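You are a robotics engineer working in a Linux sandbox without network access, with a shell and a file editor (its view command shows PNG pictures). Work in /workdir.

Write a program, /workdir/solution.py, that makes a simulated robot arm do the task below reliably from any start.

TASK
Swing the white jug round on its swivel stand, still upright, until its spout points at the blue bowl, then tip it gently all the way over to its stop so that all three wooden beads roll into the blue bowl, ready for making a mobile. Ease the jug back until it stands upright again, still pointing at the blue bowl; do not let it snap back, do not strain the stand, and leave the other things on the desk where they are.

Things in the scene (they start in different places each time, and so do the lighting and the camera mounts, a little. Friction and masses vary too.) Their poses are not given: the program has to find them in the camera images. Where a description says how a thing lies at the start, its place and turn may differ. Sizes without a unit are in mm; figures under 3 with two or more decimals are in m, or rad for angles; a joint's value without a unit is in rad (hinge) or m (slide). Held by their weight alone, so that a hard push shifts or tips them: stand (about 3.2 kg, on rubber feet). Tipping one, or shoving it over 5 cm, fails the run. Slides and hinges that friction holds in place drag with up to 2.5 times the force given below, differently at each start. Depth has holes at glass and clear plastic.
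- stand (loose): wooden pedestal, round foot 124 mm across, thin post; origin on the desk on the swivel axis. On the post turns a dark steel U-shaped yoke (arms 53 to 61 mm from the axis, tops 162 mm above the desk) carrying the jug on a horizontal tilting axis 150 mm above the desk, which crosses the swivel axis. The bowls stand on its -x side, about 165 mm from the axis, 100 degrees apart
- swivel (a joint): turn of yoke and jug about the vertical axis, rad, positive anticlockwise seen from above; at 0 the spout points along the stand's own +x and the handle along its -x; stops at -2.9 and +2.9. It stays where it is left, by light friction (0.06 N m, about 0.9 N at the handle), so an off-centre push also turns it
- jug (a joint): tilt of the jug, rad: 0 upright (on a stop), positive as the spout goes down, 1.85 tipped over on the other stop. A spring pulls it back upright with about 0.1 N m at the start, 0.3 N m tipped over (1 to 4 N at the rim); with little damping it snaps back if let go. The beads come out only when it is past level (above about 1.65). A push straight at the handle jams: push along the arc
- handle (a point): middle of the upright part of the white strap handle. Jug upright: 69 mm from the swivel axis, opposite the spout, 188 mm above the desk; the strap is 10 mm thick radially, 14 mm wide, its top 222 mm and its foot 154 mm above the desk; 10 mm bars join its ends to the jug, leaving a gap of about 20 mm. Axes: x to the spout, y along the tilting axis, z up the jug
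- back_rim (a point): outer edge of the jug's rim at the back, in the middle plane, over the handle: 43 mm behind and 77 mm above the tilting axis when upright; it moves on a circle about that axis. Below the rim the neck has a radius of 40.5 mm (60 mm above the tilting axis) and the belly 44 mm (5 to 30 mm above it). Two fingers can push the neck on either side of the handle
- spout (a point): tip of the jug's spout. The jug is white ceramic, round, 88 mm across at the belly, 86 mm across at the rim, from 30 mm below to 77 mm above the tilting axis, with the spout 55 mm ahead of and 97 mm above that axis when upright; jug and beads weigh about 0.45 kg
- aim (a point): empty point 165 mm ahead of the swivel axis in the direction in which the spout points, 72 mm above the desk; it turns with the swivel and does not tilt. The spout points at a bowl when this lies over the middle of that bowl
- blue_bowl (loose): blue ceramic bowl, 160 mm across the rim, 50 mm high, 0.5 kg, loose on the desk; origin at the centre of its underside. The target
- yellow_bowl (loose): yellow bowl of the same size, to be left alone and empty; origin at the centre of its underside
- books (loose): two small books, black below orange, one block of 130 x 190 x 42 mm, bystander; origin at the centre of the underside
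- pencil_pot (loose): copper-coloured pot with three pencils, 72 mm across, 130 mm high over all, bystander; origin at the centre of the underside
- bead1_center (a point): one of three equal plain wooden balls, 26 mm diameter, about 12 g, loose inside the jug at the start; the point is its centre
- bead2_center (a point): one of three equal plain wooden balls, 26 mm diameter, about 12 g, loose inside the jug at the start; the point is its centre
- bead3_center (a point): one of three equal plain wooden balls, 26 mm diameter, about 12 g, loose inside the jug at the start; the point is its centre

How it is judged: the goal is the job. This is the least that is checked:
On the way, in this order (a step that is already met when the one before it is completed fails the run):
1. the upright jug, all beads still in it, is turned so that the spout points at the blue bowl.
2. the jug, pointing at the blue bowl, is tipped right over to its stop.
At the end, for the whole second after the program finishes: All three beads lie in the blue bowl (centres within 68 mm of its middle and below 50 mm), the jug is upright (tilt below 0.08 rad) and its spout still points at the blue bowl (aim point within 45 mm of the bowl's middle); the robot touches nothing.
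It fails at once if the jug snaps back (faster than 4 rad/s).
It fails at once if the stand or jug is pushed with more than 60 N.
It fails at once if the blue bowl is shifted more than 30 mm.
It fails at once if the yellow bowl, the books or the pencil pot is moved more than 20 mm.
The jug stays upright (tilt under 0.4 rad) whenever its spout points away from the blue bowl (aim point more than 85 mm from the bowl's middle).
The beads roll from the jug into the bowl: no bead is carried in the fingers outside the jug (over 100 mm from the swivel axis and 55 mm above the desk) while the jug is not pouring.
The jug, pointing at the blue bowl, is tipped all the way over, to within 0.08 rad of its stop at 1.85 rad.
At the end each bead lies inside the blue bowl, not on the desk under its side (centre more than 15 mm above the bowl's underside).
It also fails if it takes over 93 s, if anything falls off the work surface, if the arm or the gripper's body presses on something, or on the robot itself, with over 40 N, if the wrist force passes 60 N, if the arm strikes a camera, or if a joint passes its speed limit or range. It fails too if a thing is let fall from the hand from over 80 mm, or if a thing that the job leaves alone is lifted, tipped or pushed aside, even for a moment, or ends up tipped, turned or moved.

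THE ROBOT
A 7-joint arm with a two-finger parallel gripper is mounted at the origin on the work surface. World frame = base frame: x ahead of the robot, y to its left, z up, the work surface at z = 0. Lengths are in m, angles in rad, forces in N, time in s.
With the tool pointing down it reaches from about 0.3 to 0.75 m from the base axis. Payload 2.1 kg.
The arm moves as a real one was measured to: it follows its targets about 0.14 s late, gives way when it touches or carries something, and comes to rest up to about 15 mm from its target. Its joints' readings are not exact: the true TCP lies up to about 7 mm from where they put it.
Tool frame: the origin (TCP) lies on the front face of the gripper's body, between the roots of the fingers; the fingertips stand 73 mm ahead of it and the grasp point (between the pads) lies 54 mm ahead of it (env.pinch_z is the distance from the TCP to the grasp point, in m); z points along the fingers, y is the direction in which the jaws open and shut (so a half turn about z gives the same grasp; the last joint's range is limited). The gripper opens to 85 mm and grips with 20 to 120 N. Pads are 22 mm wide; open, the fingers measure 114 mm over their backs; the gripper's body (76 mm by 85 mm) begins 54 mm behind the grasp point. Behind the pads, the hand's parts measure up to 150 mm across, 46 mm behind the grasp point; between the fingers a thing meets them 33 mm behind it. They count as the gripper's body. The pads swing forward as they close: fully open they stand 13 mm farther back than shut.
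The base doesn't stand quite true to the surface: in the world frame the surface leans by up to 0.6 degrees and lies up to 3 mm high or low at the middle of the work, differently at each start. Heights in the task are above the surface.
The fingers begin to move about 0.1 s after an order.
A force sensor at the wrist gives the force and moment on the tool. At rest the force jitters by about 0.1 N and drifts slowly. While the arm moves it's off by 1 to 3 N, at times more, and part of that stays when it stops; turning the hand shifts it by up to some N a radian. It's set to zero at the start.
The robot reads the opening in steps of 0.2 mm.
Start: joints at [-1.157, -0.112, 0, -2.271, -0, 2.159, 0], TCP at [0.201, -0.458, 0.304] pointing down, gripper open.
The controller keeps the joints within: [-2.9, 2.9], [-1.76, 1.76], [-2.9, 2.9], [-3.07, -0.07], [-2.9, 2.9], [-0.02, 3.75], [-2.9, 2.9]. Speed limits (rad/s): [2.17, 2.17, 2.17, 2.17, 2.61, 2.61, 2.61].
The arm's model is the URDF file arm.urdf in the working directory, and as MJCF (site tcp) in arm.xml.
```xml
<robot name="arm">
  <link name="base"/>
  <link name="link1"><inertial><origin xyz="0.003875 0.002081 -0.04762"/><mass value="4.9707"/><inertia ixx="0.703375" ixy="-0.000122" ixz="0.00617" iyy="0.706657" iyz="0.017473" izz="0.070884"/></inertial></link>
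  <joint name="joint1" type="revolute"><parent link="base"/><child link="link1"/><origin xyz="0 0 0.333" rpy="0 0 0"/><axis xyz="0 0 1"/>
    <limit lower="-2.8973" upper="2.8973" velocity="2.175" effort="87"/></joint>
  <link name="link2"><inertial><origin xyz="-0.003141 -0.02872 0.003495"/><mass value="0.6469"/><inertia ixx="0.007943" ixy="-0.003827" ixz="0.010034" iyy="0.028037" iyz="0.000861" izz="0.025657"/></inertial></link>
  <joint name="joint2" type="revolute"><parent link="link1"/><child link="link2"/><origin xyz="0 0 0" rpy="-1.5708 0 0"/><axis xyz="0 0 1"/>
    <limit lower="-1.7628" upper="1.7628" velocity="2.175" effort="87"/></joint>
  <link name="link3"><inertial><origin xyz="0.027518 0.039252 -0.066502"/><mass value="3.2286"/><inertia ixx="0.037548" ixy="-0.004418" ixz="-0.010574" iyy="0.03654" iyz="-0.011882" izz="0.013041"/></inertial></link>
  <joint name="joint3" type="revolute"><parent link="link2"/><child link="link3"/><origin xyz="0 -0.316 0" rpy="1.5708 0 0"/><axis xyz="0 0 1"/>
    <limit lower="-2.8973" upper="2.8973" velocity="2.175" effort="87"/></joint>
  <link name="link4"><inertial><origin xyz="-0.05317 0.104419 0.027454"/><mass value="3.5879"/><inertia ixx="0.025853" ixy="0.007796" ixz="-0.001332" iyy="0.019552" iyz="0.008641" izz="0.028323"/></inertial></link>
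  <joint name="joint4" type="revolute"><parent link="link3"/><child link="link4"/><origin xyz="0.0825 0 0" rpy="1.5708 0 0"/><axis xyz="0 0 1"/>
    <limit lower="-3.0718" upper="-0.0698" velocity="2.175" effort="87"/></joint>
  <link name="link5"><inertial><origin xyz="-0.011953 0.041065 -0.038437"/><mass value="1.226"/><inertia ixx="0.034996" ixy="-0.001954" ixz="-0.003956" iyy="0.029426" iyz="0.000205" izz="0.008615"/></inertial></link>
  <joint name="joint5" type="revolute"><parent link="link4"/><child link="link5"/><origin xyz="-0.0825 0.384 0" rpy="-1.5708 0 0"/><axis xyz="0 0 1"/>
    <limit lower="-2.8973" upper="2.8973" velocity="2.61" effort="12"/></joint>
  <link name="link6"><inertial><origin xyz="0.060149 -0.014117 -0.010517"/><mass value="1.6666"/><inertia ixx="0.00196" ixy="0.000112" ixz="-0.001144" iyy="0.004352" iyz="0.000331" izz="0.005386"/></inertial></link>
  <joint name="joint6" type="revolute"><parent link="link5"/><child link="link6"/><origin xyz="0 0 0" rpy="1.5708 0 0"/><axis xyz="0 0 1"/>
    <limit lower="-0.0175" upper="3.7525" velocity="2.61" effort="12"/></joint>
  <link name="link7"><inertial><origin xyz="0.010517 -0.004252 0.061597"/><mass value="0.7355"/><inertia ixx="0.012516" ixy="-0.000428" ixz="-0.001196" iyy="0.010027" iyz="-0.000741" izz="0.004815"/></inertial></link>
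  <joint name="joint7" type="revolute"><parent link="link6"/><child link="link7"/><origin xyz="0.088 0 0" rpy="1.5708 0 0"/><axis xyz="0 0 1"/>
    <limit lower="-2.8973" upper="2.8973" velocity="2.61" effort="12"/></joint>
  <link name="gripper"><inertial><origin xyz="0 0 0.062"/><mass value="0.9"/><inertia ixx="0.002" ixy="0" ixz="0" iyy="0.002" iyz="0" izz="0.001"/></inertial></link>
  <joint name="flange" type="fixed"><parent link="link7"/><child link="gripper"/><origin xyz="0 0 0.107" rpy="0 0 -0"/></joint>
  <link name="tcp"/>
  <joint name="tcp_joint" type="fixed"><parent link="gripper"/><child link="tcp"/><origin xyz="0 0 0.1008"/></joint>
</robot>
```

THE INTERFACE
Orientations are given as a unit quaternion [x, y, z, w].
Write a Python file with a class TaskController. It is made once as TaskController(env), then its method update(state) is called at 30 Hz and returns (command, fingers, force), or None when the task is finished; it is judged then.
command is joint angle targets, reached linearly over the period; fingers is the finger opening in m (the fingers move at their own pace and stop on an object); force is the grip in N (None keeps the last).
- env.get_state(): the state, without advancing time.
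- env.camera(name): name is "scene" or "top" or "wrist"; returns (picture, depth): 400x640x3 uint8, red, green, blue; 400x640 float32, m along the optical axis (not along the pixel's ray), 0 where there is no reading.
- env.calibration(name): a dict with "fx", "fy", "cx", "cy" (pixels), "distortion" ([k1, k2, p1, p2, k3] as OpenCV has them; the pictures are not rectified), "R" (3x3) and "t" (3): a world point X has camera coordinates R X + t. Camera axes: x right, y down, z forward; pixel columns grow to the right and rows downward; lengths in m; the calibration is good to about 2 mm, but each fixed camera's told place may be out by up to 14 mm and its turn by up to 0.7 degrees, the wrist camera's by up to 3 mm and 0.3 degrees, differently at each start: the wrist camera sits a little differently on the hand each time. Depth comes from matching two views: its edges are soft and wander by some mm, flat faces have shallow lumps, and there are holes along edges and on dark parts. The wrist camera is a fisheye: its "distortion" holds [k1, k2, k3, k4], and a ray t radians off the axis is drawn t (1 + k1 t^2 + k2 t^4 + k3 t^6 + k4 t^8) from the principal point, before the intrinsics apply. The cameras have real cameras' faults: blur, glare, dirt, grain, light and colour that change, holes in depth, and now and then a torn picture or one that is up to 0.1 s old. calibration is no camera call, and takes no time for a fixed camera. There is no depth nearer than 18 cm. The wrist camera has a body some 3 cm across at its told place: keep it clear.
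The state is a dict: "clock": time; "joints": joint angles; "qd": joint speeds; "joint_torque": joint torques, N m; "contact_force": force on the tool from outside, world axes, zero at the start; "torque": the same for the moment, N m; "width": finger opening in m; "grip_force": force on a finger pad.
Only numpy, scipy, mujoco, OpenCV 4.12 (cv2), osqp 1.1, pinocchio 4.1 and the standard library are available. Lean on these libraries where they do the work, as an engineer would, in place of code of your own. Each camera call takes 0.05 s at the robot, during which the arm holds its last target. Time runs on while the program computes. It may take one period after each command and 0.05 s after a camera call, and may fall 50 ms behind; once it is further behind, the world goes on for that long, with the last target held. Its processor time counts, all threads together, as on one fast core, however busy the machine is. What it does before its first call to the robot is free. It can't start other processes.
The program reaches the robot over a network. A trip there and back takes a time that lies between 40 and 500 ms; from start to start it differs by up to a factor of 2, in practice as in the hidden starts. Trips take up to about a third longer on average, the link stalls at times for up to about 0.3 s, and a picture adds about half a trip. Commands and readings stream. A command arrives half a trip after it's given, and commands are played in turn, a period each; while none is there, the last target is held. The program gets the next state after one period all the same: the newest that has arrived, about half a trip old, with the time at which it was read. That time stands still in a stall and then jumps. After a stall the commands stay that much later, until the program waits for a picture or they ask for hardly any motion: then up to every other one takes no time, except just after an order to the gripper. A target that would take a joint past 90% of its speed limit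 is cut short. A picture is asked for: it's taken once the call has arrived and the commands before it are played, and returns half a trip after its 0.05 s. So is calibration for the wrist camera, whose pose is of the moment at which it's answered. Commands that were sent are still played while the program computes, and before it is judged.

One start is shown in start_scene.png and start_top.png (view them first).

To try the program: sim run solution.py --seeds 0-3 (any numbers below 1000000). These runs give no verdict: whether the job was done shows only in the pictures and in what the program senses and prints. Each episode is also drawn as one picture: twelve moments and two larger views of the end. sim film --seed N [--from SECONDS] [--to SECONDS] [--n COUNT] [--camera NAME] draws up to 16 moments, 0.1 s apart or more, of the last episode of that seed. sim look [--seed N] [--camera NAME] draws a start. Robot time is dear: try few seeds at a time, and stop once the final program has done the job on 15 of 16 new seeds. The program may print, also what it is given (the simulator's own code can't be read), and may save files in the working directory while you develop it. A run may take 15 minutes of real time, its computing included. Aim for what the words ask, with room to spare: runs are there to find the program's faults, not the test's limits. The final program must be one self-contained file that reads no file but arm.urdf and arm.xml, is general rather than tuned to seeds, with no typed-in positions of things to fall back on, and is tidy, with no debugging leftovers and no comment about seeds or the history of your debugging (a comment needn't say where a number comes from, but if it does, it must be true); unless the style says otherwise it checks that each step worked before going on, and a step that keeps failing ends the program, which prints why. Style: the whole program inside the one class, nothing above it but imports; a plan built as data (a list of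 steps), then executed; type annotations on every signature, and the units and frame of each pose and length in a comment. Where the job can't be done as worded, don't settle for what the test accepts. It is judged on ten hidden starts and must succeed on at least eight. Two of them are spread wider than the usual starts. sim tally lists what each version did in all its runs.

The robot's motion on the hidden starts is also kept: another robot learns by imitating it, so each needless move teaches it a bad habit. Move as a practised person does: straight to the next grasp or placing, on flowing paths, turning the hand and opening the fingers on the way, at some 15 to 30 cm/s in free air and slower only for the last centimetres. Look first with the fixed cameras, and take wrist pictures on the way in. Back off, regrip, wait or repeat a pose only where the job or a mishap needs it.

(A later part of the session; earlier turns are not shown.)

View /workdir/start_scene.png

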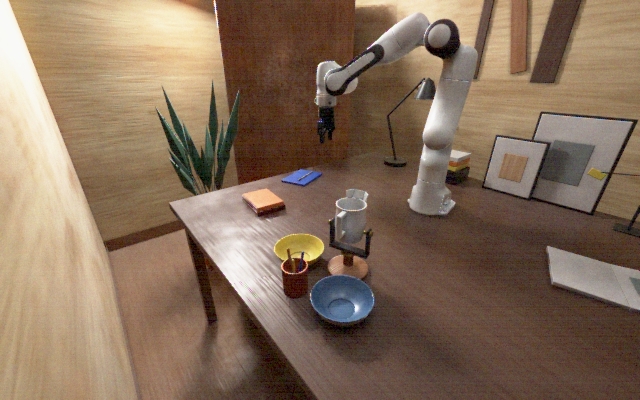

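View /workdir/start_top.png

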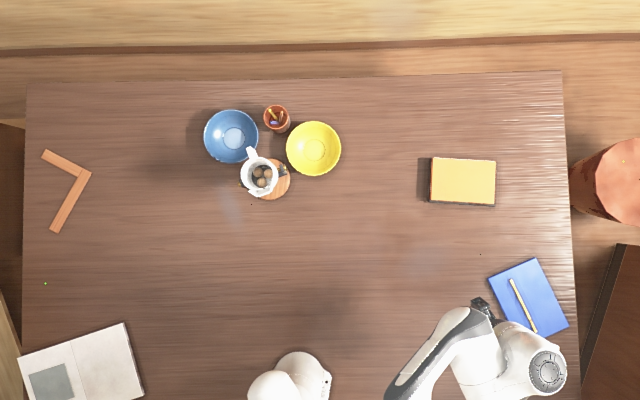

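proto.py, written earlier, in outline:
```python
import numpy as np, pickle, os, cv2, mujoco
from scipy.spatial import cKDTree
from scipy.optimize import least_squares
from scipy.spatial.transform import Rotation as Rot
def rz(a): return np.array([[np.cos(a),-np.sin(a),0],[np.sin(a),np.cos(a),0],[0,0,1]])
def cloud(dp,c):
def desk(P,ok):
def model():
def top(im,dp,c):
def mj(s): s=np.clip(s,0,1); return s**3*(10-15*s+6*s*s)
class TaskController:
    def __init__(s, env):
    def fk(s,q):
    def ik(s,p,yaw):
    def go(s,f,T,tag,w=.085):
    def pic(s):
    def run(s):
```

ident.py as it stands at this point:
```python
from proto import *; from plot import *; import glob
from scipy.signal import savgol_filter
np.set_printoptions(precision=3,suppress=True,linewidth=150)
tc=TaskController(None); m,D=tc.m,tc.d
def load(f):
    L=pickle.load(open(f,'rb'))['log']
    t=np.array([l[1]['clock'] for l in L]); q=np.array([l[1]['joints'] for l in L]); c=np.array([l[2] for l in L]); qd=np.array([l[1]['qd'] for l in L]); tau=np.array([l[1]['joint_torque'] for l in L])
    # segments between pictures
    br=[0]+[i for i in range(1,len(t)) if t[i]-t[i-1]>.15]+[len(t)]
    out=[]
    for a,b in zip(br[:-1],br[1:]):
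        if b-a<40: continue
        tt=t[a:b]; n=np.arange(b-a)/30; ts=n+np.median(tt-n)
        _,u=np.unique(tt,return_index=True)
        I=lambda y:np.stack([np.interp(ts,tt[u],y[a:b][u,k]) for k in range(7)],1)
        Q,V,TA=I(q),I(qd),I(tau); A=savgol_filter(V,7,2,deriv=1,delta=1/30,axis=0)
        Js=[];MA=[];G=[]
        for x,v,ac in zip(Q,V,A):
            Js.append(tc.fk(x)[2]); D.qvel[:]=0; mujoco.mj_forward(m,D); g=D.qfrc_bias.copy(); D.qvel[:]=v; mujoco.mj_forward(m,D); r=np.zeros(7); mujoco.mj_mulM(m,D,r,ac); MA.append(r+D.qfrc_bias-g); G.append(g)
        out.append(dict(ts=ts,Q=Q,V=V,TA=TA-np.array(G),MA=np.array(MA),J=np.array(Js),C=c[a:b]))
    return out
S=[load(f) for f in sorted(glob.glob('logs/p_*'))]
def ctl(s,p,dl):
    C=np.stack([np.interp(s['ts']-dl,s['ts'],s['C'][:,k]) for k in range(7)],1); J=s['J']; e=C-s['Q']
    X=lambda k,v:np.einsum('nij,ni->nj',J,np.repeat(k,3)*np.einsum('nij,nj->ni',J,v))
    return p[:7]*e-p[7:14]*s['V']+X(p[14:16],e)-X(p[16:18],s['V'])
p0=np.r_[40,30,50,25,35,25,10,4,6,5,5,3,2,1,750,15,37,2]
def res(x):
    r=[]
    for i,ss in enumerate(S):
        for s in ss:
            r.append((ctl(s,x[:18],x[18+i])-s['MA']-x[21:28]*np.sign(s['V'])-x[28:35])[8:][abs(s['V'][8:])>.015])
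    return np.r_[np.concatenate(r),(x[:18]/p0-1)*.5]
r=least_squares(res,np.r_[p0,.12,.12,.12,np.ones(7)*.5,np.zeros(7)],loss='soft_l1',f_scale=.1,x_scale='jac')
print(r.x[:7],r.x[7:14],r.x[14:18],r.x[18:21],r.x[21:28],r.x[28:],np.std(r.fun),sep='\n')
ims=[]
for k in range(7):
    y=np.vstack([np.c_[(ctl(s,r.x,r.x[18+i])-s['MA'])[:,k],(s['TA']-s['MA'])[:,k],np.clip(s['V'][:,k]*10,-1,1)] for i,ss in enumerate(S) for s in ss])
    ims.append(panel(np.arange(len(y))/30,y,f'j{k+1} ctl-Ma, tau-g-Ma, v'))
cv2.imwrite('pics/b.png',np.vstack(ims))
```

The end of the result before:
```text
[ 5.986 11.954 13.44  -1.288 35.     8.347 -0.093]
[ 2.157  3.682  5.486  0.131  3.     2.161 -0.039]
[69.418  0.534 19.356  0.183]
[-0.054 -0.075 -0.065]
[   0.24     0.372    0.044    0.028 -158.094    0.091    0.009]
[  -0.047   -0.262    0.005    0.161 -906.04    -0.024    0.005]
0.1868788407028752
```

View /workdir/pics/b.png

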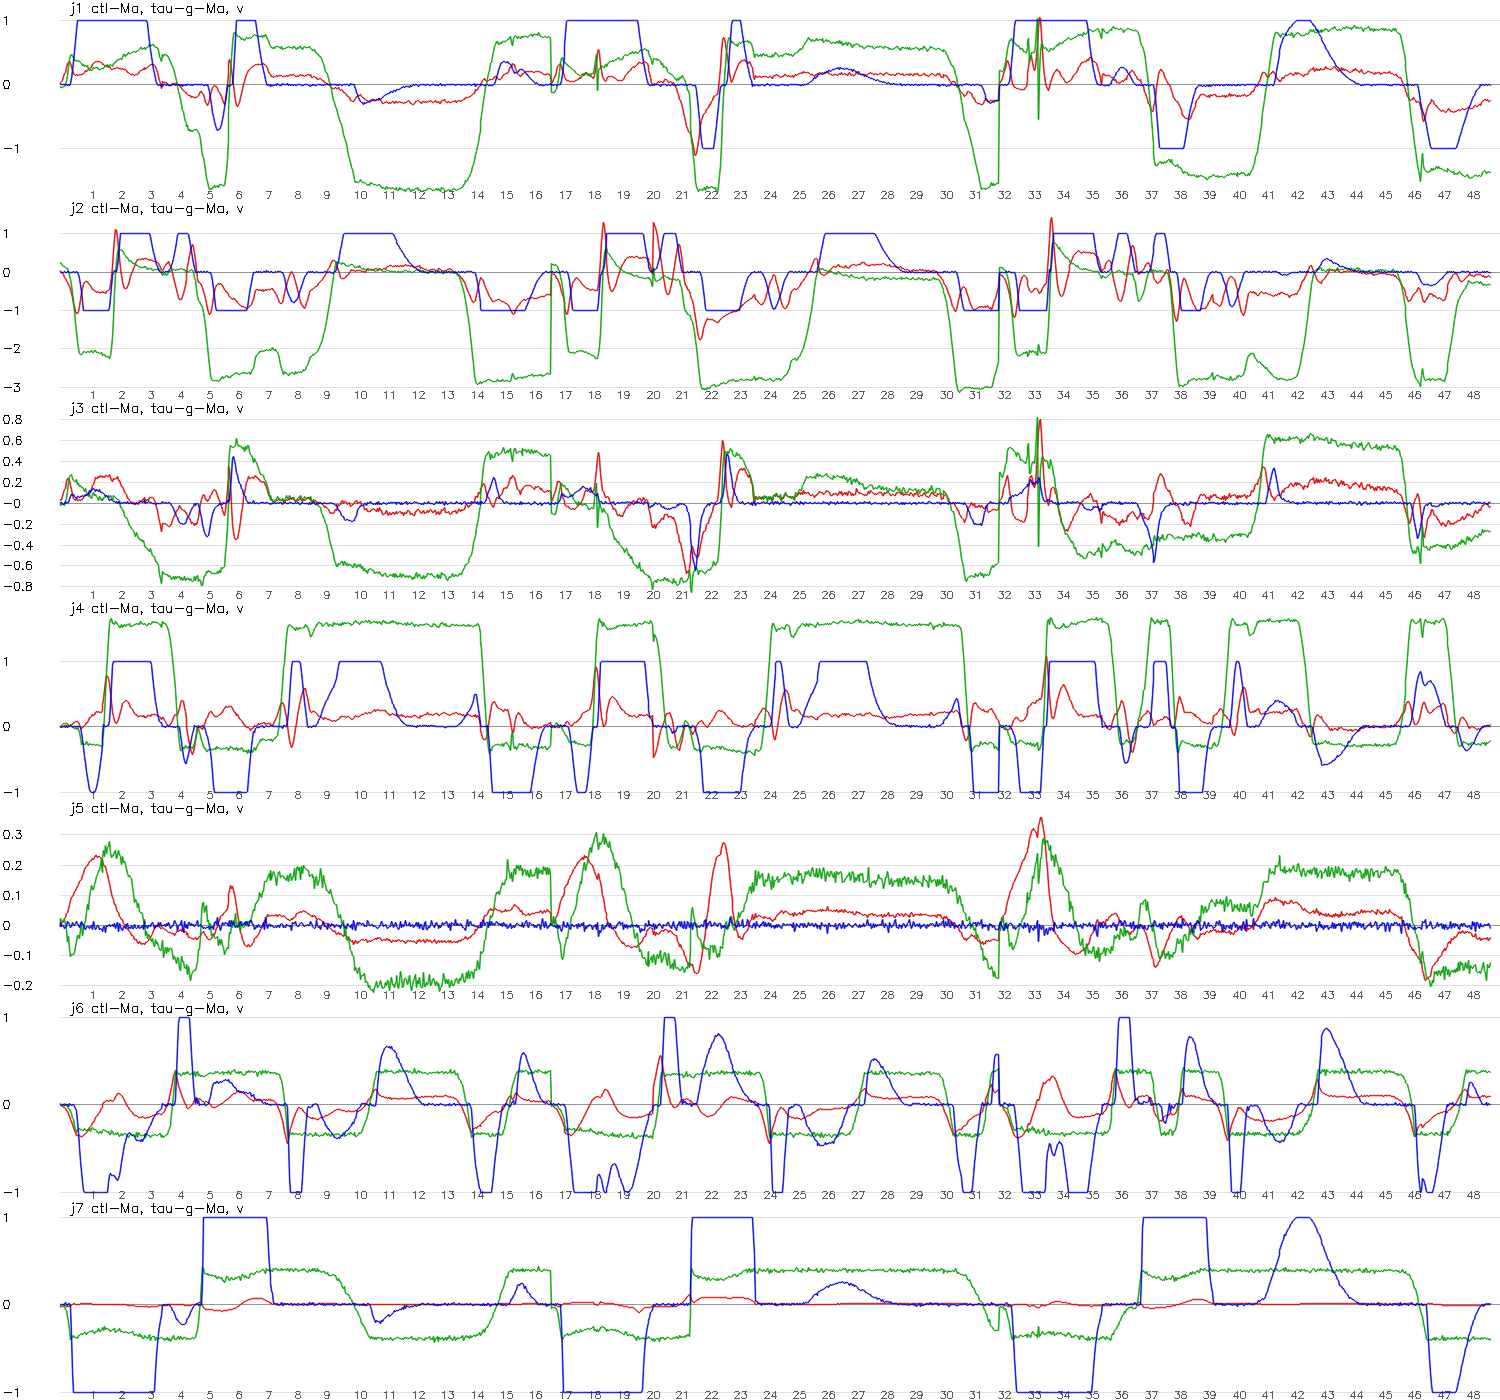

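```bash
cd /workdir; python - <<'E'
s=open('ident.py').read()
s=s[:s.index('def res(x)')]+'''
def res(x):
    return np.r_[np.concatenate([(ctl(s,x[:18],x[18+i])-s['TA']-x[21:28])[8:].ravel() for i,ss in enumerate(S) for s in ss]),(x[:18]/p0-1)*.1]
r=least_squares(res,np.r_[p0,.12,.12,.12,np.zeros(7)],loss='soft_l1',f_scale=.05,x_scale='jac')
print(r.x[:7],r.x[7:14],r.x[14:18],r.x[18:21],r.x[21:],np.std(r.fun),sep='\\n')
for ss in S:
    F=np.vstack([s['TA']-s['MA'] for s in ss]); V=np.vstack([s['V'] for s in ss])
    for sg in (1,-1): print(sg,np.array([np.median(F[(sg*V[:,k]>.01)&(abs(V[:,k])<.3),k]) for k in (0,1,2,3,5,6)]))
ims=[]
for k in range(7):
    y=np.vstack([np.c_[(ctl(s,r.x,r.x[18+i]))[:,k],(s['TA'])[:,k]] for i,ss in enumerate(S) for s in ss])
    ims.append(panel(np.arange(len(y))/30,y,f'j{k+1} ctl, tau-g'))
cv2.imwrite('pics/b.png',np.vstack(ims))
'''
open('ident.py','w').write(s)
E
python ident.py
```

View /workdir/pics/b.png

```text
[46.861 43.645 39.14  18.441 34.267 34.958  8.607]
[ 7.062  7.438 -4.495  4.791  2.753  4.814  1.037]
[289.369   1.856  32.991   0.257]
[0.138 0.12  0.127]
[ 0.199  0.204  0.178 -0.26  -0.013 -0.119 -0.115]
0.37078572881545036
1 [0.712 0.072 0.461 1.569 0.37  0.394]
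-1 [-1.568 -2.699 -0.666 -0.312 -0.341 -0.386]
1 [ 0.634 -0.145  0.006  1.57   0.358  0.391]
-1 [-1.606 -2.821 -0.679 -0.302 -0.345 -0.385]
1 [0.821 0.029 0.463 1.609 0.375 0.39 ]
-1 [-1.341 -2.793 -0.41  -0.268 -0.332 -0.382]
```

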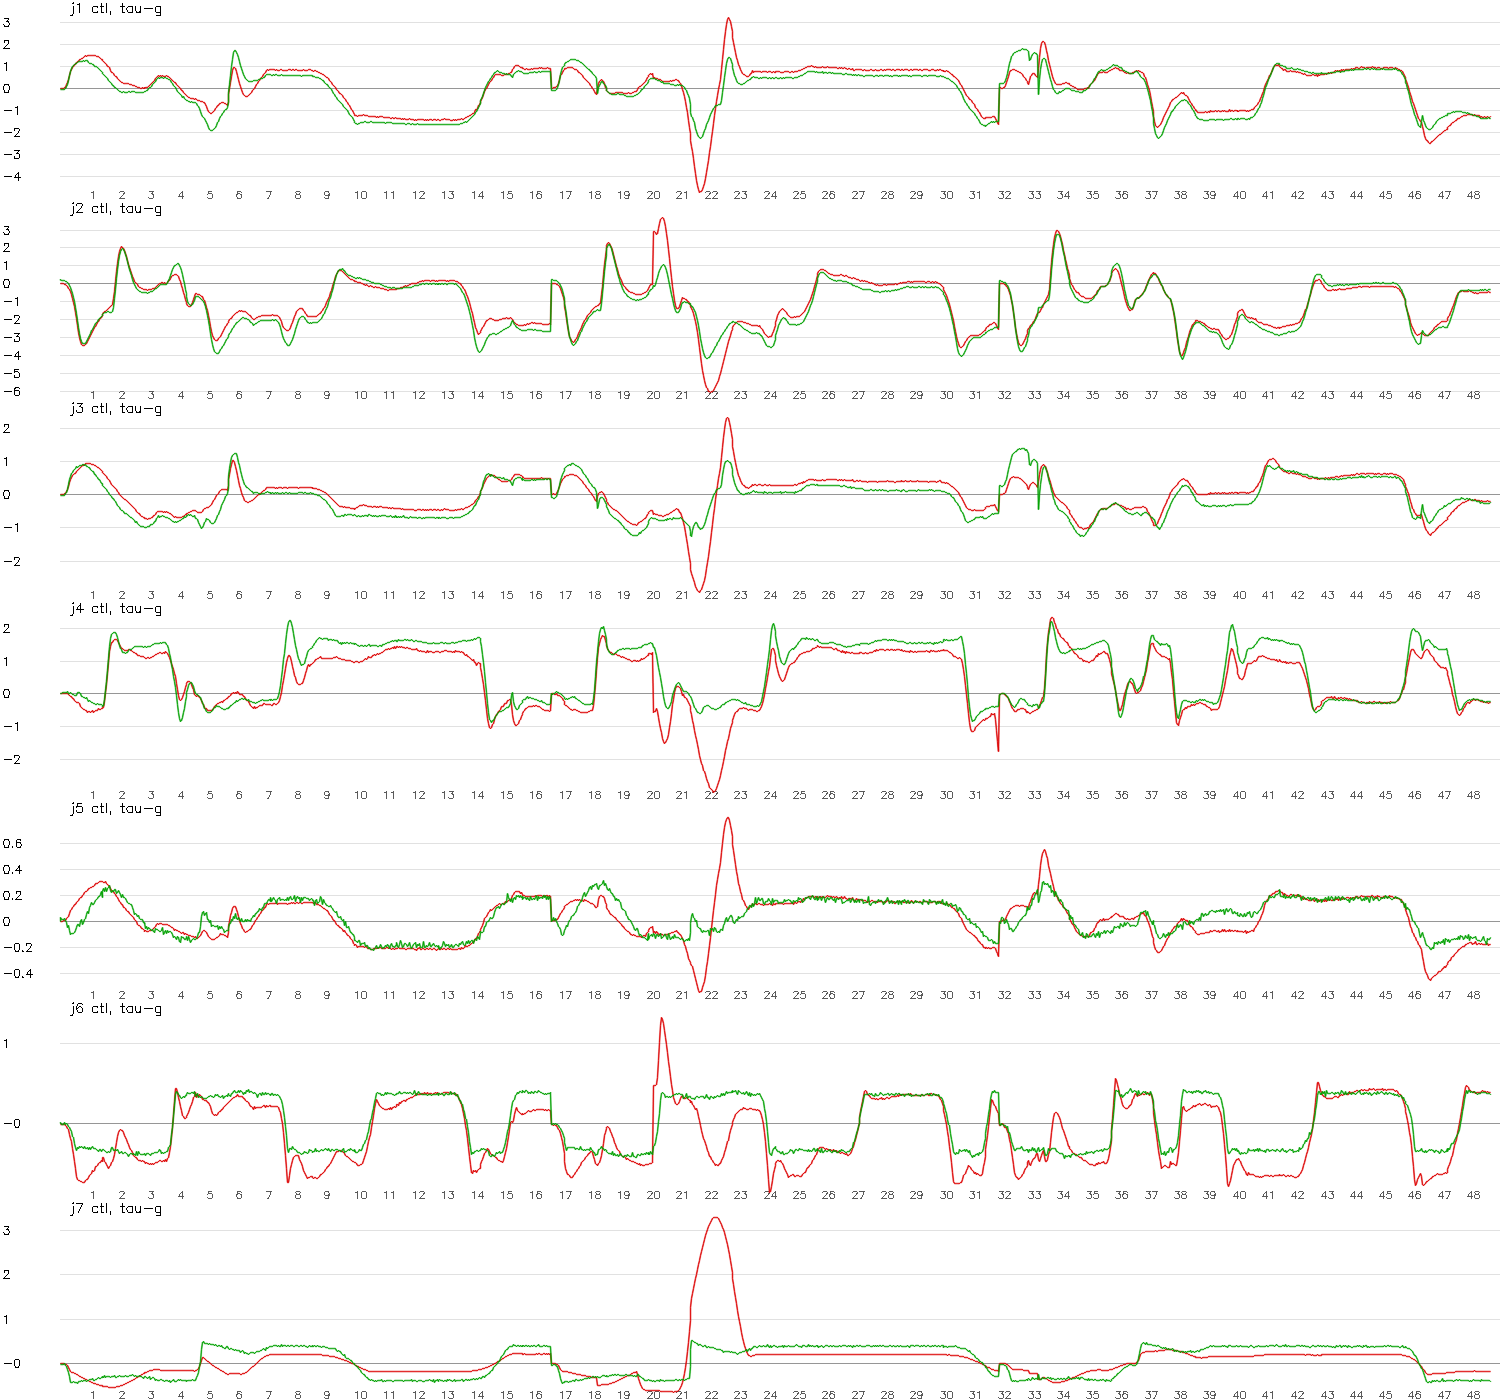

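```bash
cd /workdir; python - <<'E'
s=open('ident.py').read()
s=s.replace("br=[0]+[i for i in range(1,len(t)) if t[i]-t[i-1]>.15]+[len(t)]","br=[0]+[i+2 for i in range(1,len(t)) if L[i][0]!=L[i-1][0] and L[i][0] in ('wait','down','up','back')]+[len(t)]")
s=s.replace("S=[load(f) for f in sorted(glob.glob('logs/p_*'))]","S=[[s] for f in sorted(glob.glob('logs/p_*')) for s in load(f)]; N=len(S)")
s=s.replace("x[21:28]","x[18+N:]").replace(".12,.12,.12","[.12]*N").replace("r.x[18:21],r.x[21:]","r.x[18:18+N],r.x[18+N:]")
open('ident.py','w').write(s)
E
python ident.py 2>/dev/null| head -6
```

```text
[45.1   42.597 41.772 16.701 35.138 37.469 13.15 ]
[ 6.345  7.242 -0.222  4.367  1.167  5.403  1.62 ]
[339.008   8.934  34.87    1.278]
[0.153 0.11  0.111 0.111 0.128 0.259 0.141 0.128 0.142 0.128 0.118 0.18 ]
[ 0.175  0.064  0.157 -0.164  0.014 -0.108  0.014]
0.1927991681321963
```

```bash
cd /workdir; python - <<'E'
s=open('ident.py').read()
s=s.replace("J=s['J']; e=","J=s['J'].copy(); J[:,:3]+=np.cross(J[:,3:],np.array([0,0,OFF]),axisa=1,axisc=1); e=")
s=s.replace("tc=Task","import sys; OFF=float(sys.argv[1]); tc=Task")
open('ident.py','w').write(s)
E
for o in 0.05 0.2 0.1008; do python ident.py $o 2>/dev/null| head -6; done;  python ident.py 0.1008 >/dev/null 2>&1
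```

View /workdir/pics/b.png

```text
[42.373 36.43  45.906 20.344 34.625 32.452 11.679]
[6.02  6.584 2.591 4.976 0.681 4.025 1.379]
[363.02   11.026  36.479   1.55 ]
[0.155 0.112 0.114 0.114 0.129 0.261 0.143 0.132 0.143 0.131 0.122 0.182]
[ 0.163  0.023  0.157 -0.105  0.006 -0.066  0.015]
0.18114449313627862
[41.486 18.942 47.457 33.007 33.283  9.118 12.552]
[ 5.953  4.968  2.388  6.655  4.121 -1.607  1.497]
[353.65    9.568  35.616   1.399]
[0.152 0.11  0.113 0.109 0.127 0.259 0.143 0.127 0.141 0.13  0.121 0.183]
[ 0.168  0.08   0.171 -0.058 -0.051  0.104  0.012]
0.19588564678364154
[39.761 29.407 49.999 24.623 33.764 25.486 10.555]
[5.702 5.905 4.777 5.593 1.742 2.22  1.183]
[383.415  12.66   37.463   1.763]
[0.156 0.115 0.117 0.116 0.131 0.263 0.145 0.135 0.145 0.133 0.127 0.185]
[ 0.155 -0.006  0.16  -0.045 -0.001 -0.008  0.017]
0.17955136107995168
```

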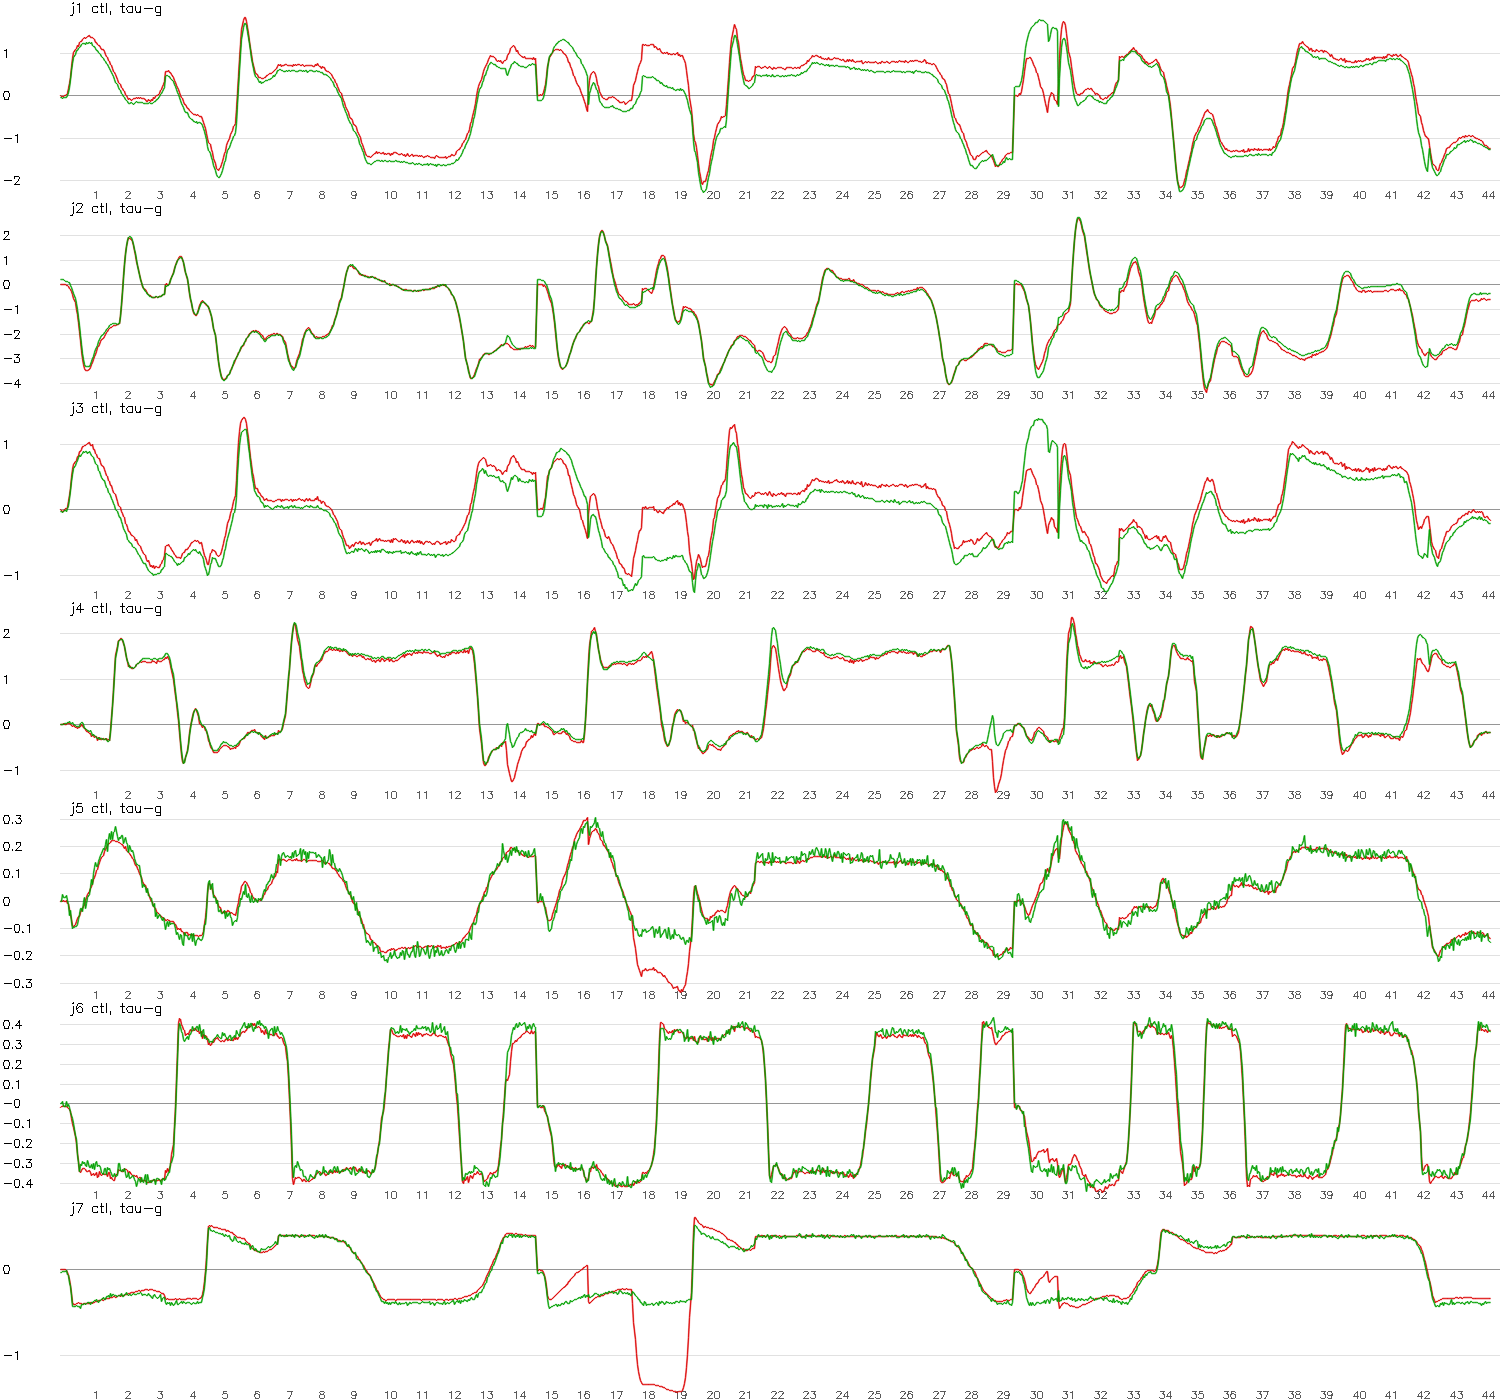

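```bash
cd /workdir; cat > v3.py <<'E'
from proto import *; import glob
np.set_printoptions(precision=4,suppress=True)
rows=[]
for f in sorted(glob.glob('logs/p_*')):
    d=pickle.load(open(f,'rb')); j=d['j']
    print('q7 range',min(l[1]['joints'][6] for l in d['log']),min(l[2][6] for l in d['log']))
    for pic in d['pics'][1:3]:
        _,im,dp,c,st=pic; P=cloud(dp,c); pl=desk(P,dp>0); Q=P[dp>0]; Q=Q[(np.linalg.norm(Q[:,:2]-j[:2],axis=1)<.11)&(Q[:,2]>.11)]
        U=Q[Q[:,2]>.19][::5]
        r=least_squares(lambda p:T.query((U-p[:3])@rz(p[3]))[0],j,x_scale=[1,1,1,15],loss='soft_l1',f_scale=.003); print(j,r.x,'desk',pl@[*r.x[:2],1],pl)
    Q=(Q-r.x[:3])@rz(r.x[3])*1e3; Q[:,2]-=150
    def sc(a,b,col):
        I=np.full((500,600,3),255,np.uint8)
        for g in range(-100,121,10): cv2.line(I,(300+g*3,0),(300+g*3,500),(220,)*3 if g else (0,0,0)); cv2.line(I,(0,int(o-g*3)),(600,int(o-g*3)),(220,)*3 if g else (0,0,0))
        u=(300+a*3).astype(int).clip(0,599); v=(o-b*3).astype(int).clip(0,499); I[v,u]=cv2.applyColorMap(col.clip(0,255).astype(np.uint8),cv2.COLORMAP_TURBO)[:,0]; return I
    o=250; k=Q[:,2]>55; A=sc(Q[k,0],Q[k,1],(Q[k,2]-55)*6)
    o=350; k=abs(Q[:,1])<6; B=sc(Q[k,0],Q[k,2],Q[k,1]*0+20)
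    ang=np.abs(np.arctan2(Q[:,1],Q[:,0])); k=(ang>1)&(ang<2.8); C=sc(np.hypot(Q[k,0],Q[k,1])*np.sign(Q[k,1]),Q[k,2],(ang[k]-1)*140)
    rows.append(np.hstack([A,B,C]))
cv2.imwrite('pics/a.png',np.vstack(rows))
E
python v3.py
```

View /workdir/pics/a.png

```text
q7 range -2.399238578739804 -2.4166475701080867
[ 0.5163  0.0109 -0.0034  2.3581] [0.5133 0.0125 0.0039 2.3462] desk 0.0051248621466372934 [0.009  0.0086 0.0004]
[ 0.5163  0.0109 -0.0034  2.3581] [0.5133 0.0125 0.0039 2.3474] desk 0.00508813877989571 [0.0091 0.0085 0.0003]
q7 range -2.8823672220895227 -2.9443073748493935
[ 0.5569  0.0501 -0.0036  3.0124] [0.5508 0.0496 0.0001 3.0283] desk 0.0016264230062048982 [ 0.0075  0.0073 -0.0029]
[ 0.5569  0.0501 -0.0036  3.0124] [ 0.5508  0.0496 -0.0001  3.0335] desk 0.0015631072950107057 [ 0.0076  0.0072 -0.003 ]
q7 range -0.8779320977703757 -0.8923662070054623
[ 0.5873  0.1592 -0.003   4.3628] [0.5962 0.1504 0.0019 4.4005] desk 0.0027170173552097275 [-0.0007  0.0038  0.0026]
[ 0.5873  0.1592 -0.003   4.3628] [0.5962 0.1504 0.0015 4.3936] desk 0.0024881362698486514 [-0.0007  0.0038  0.0024]
```

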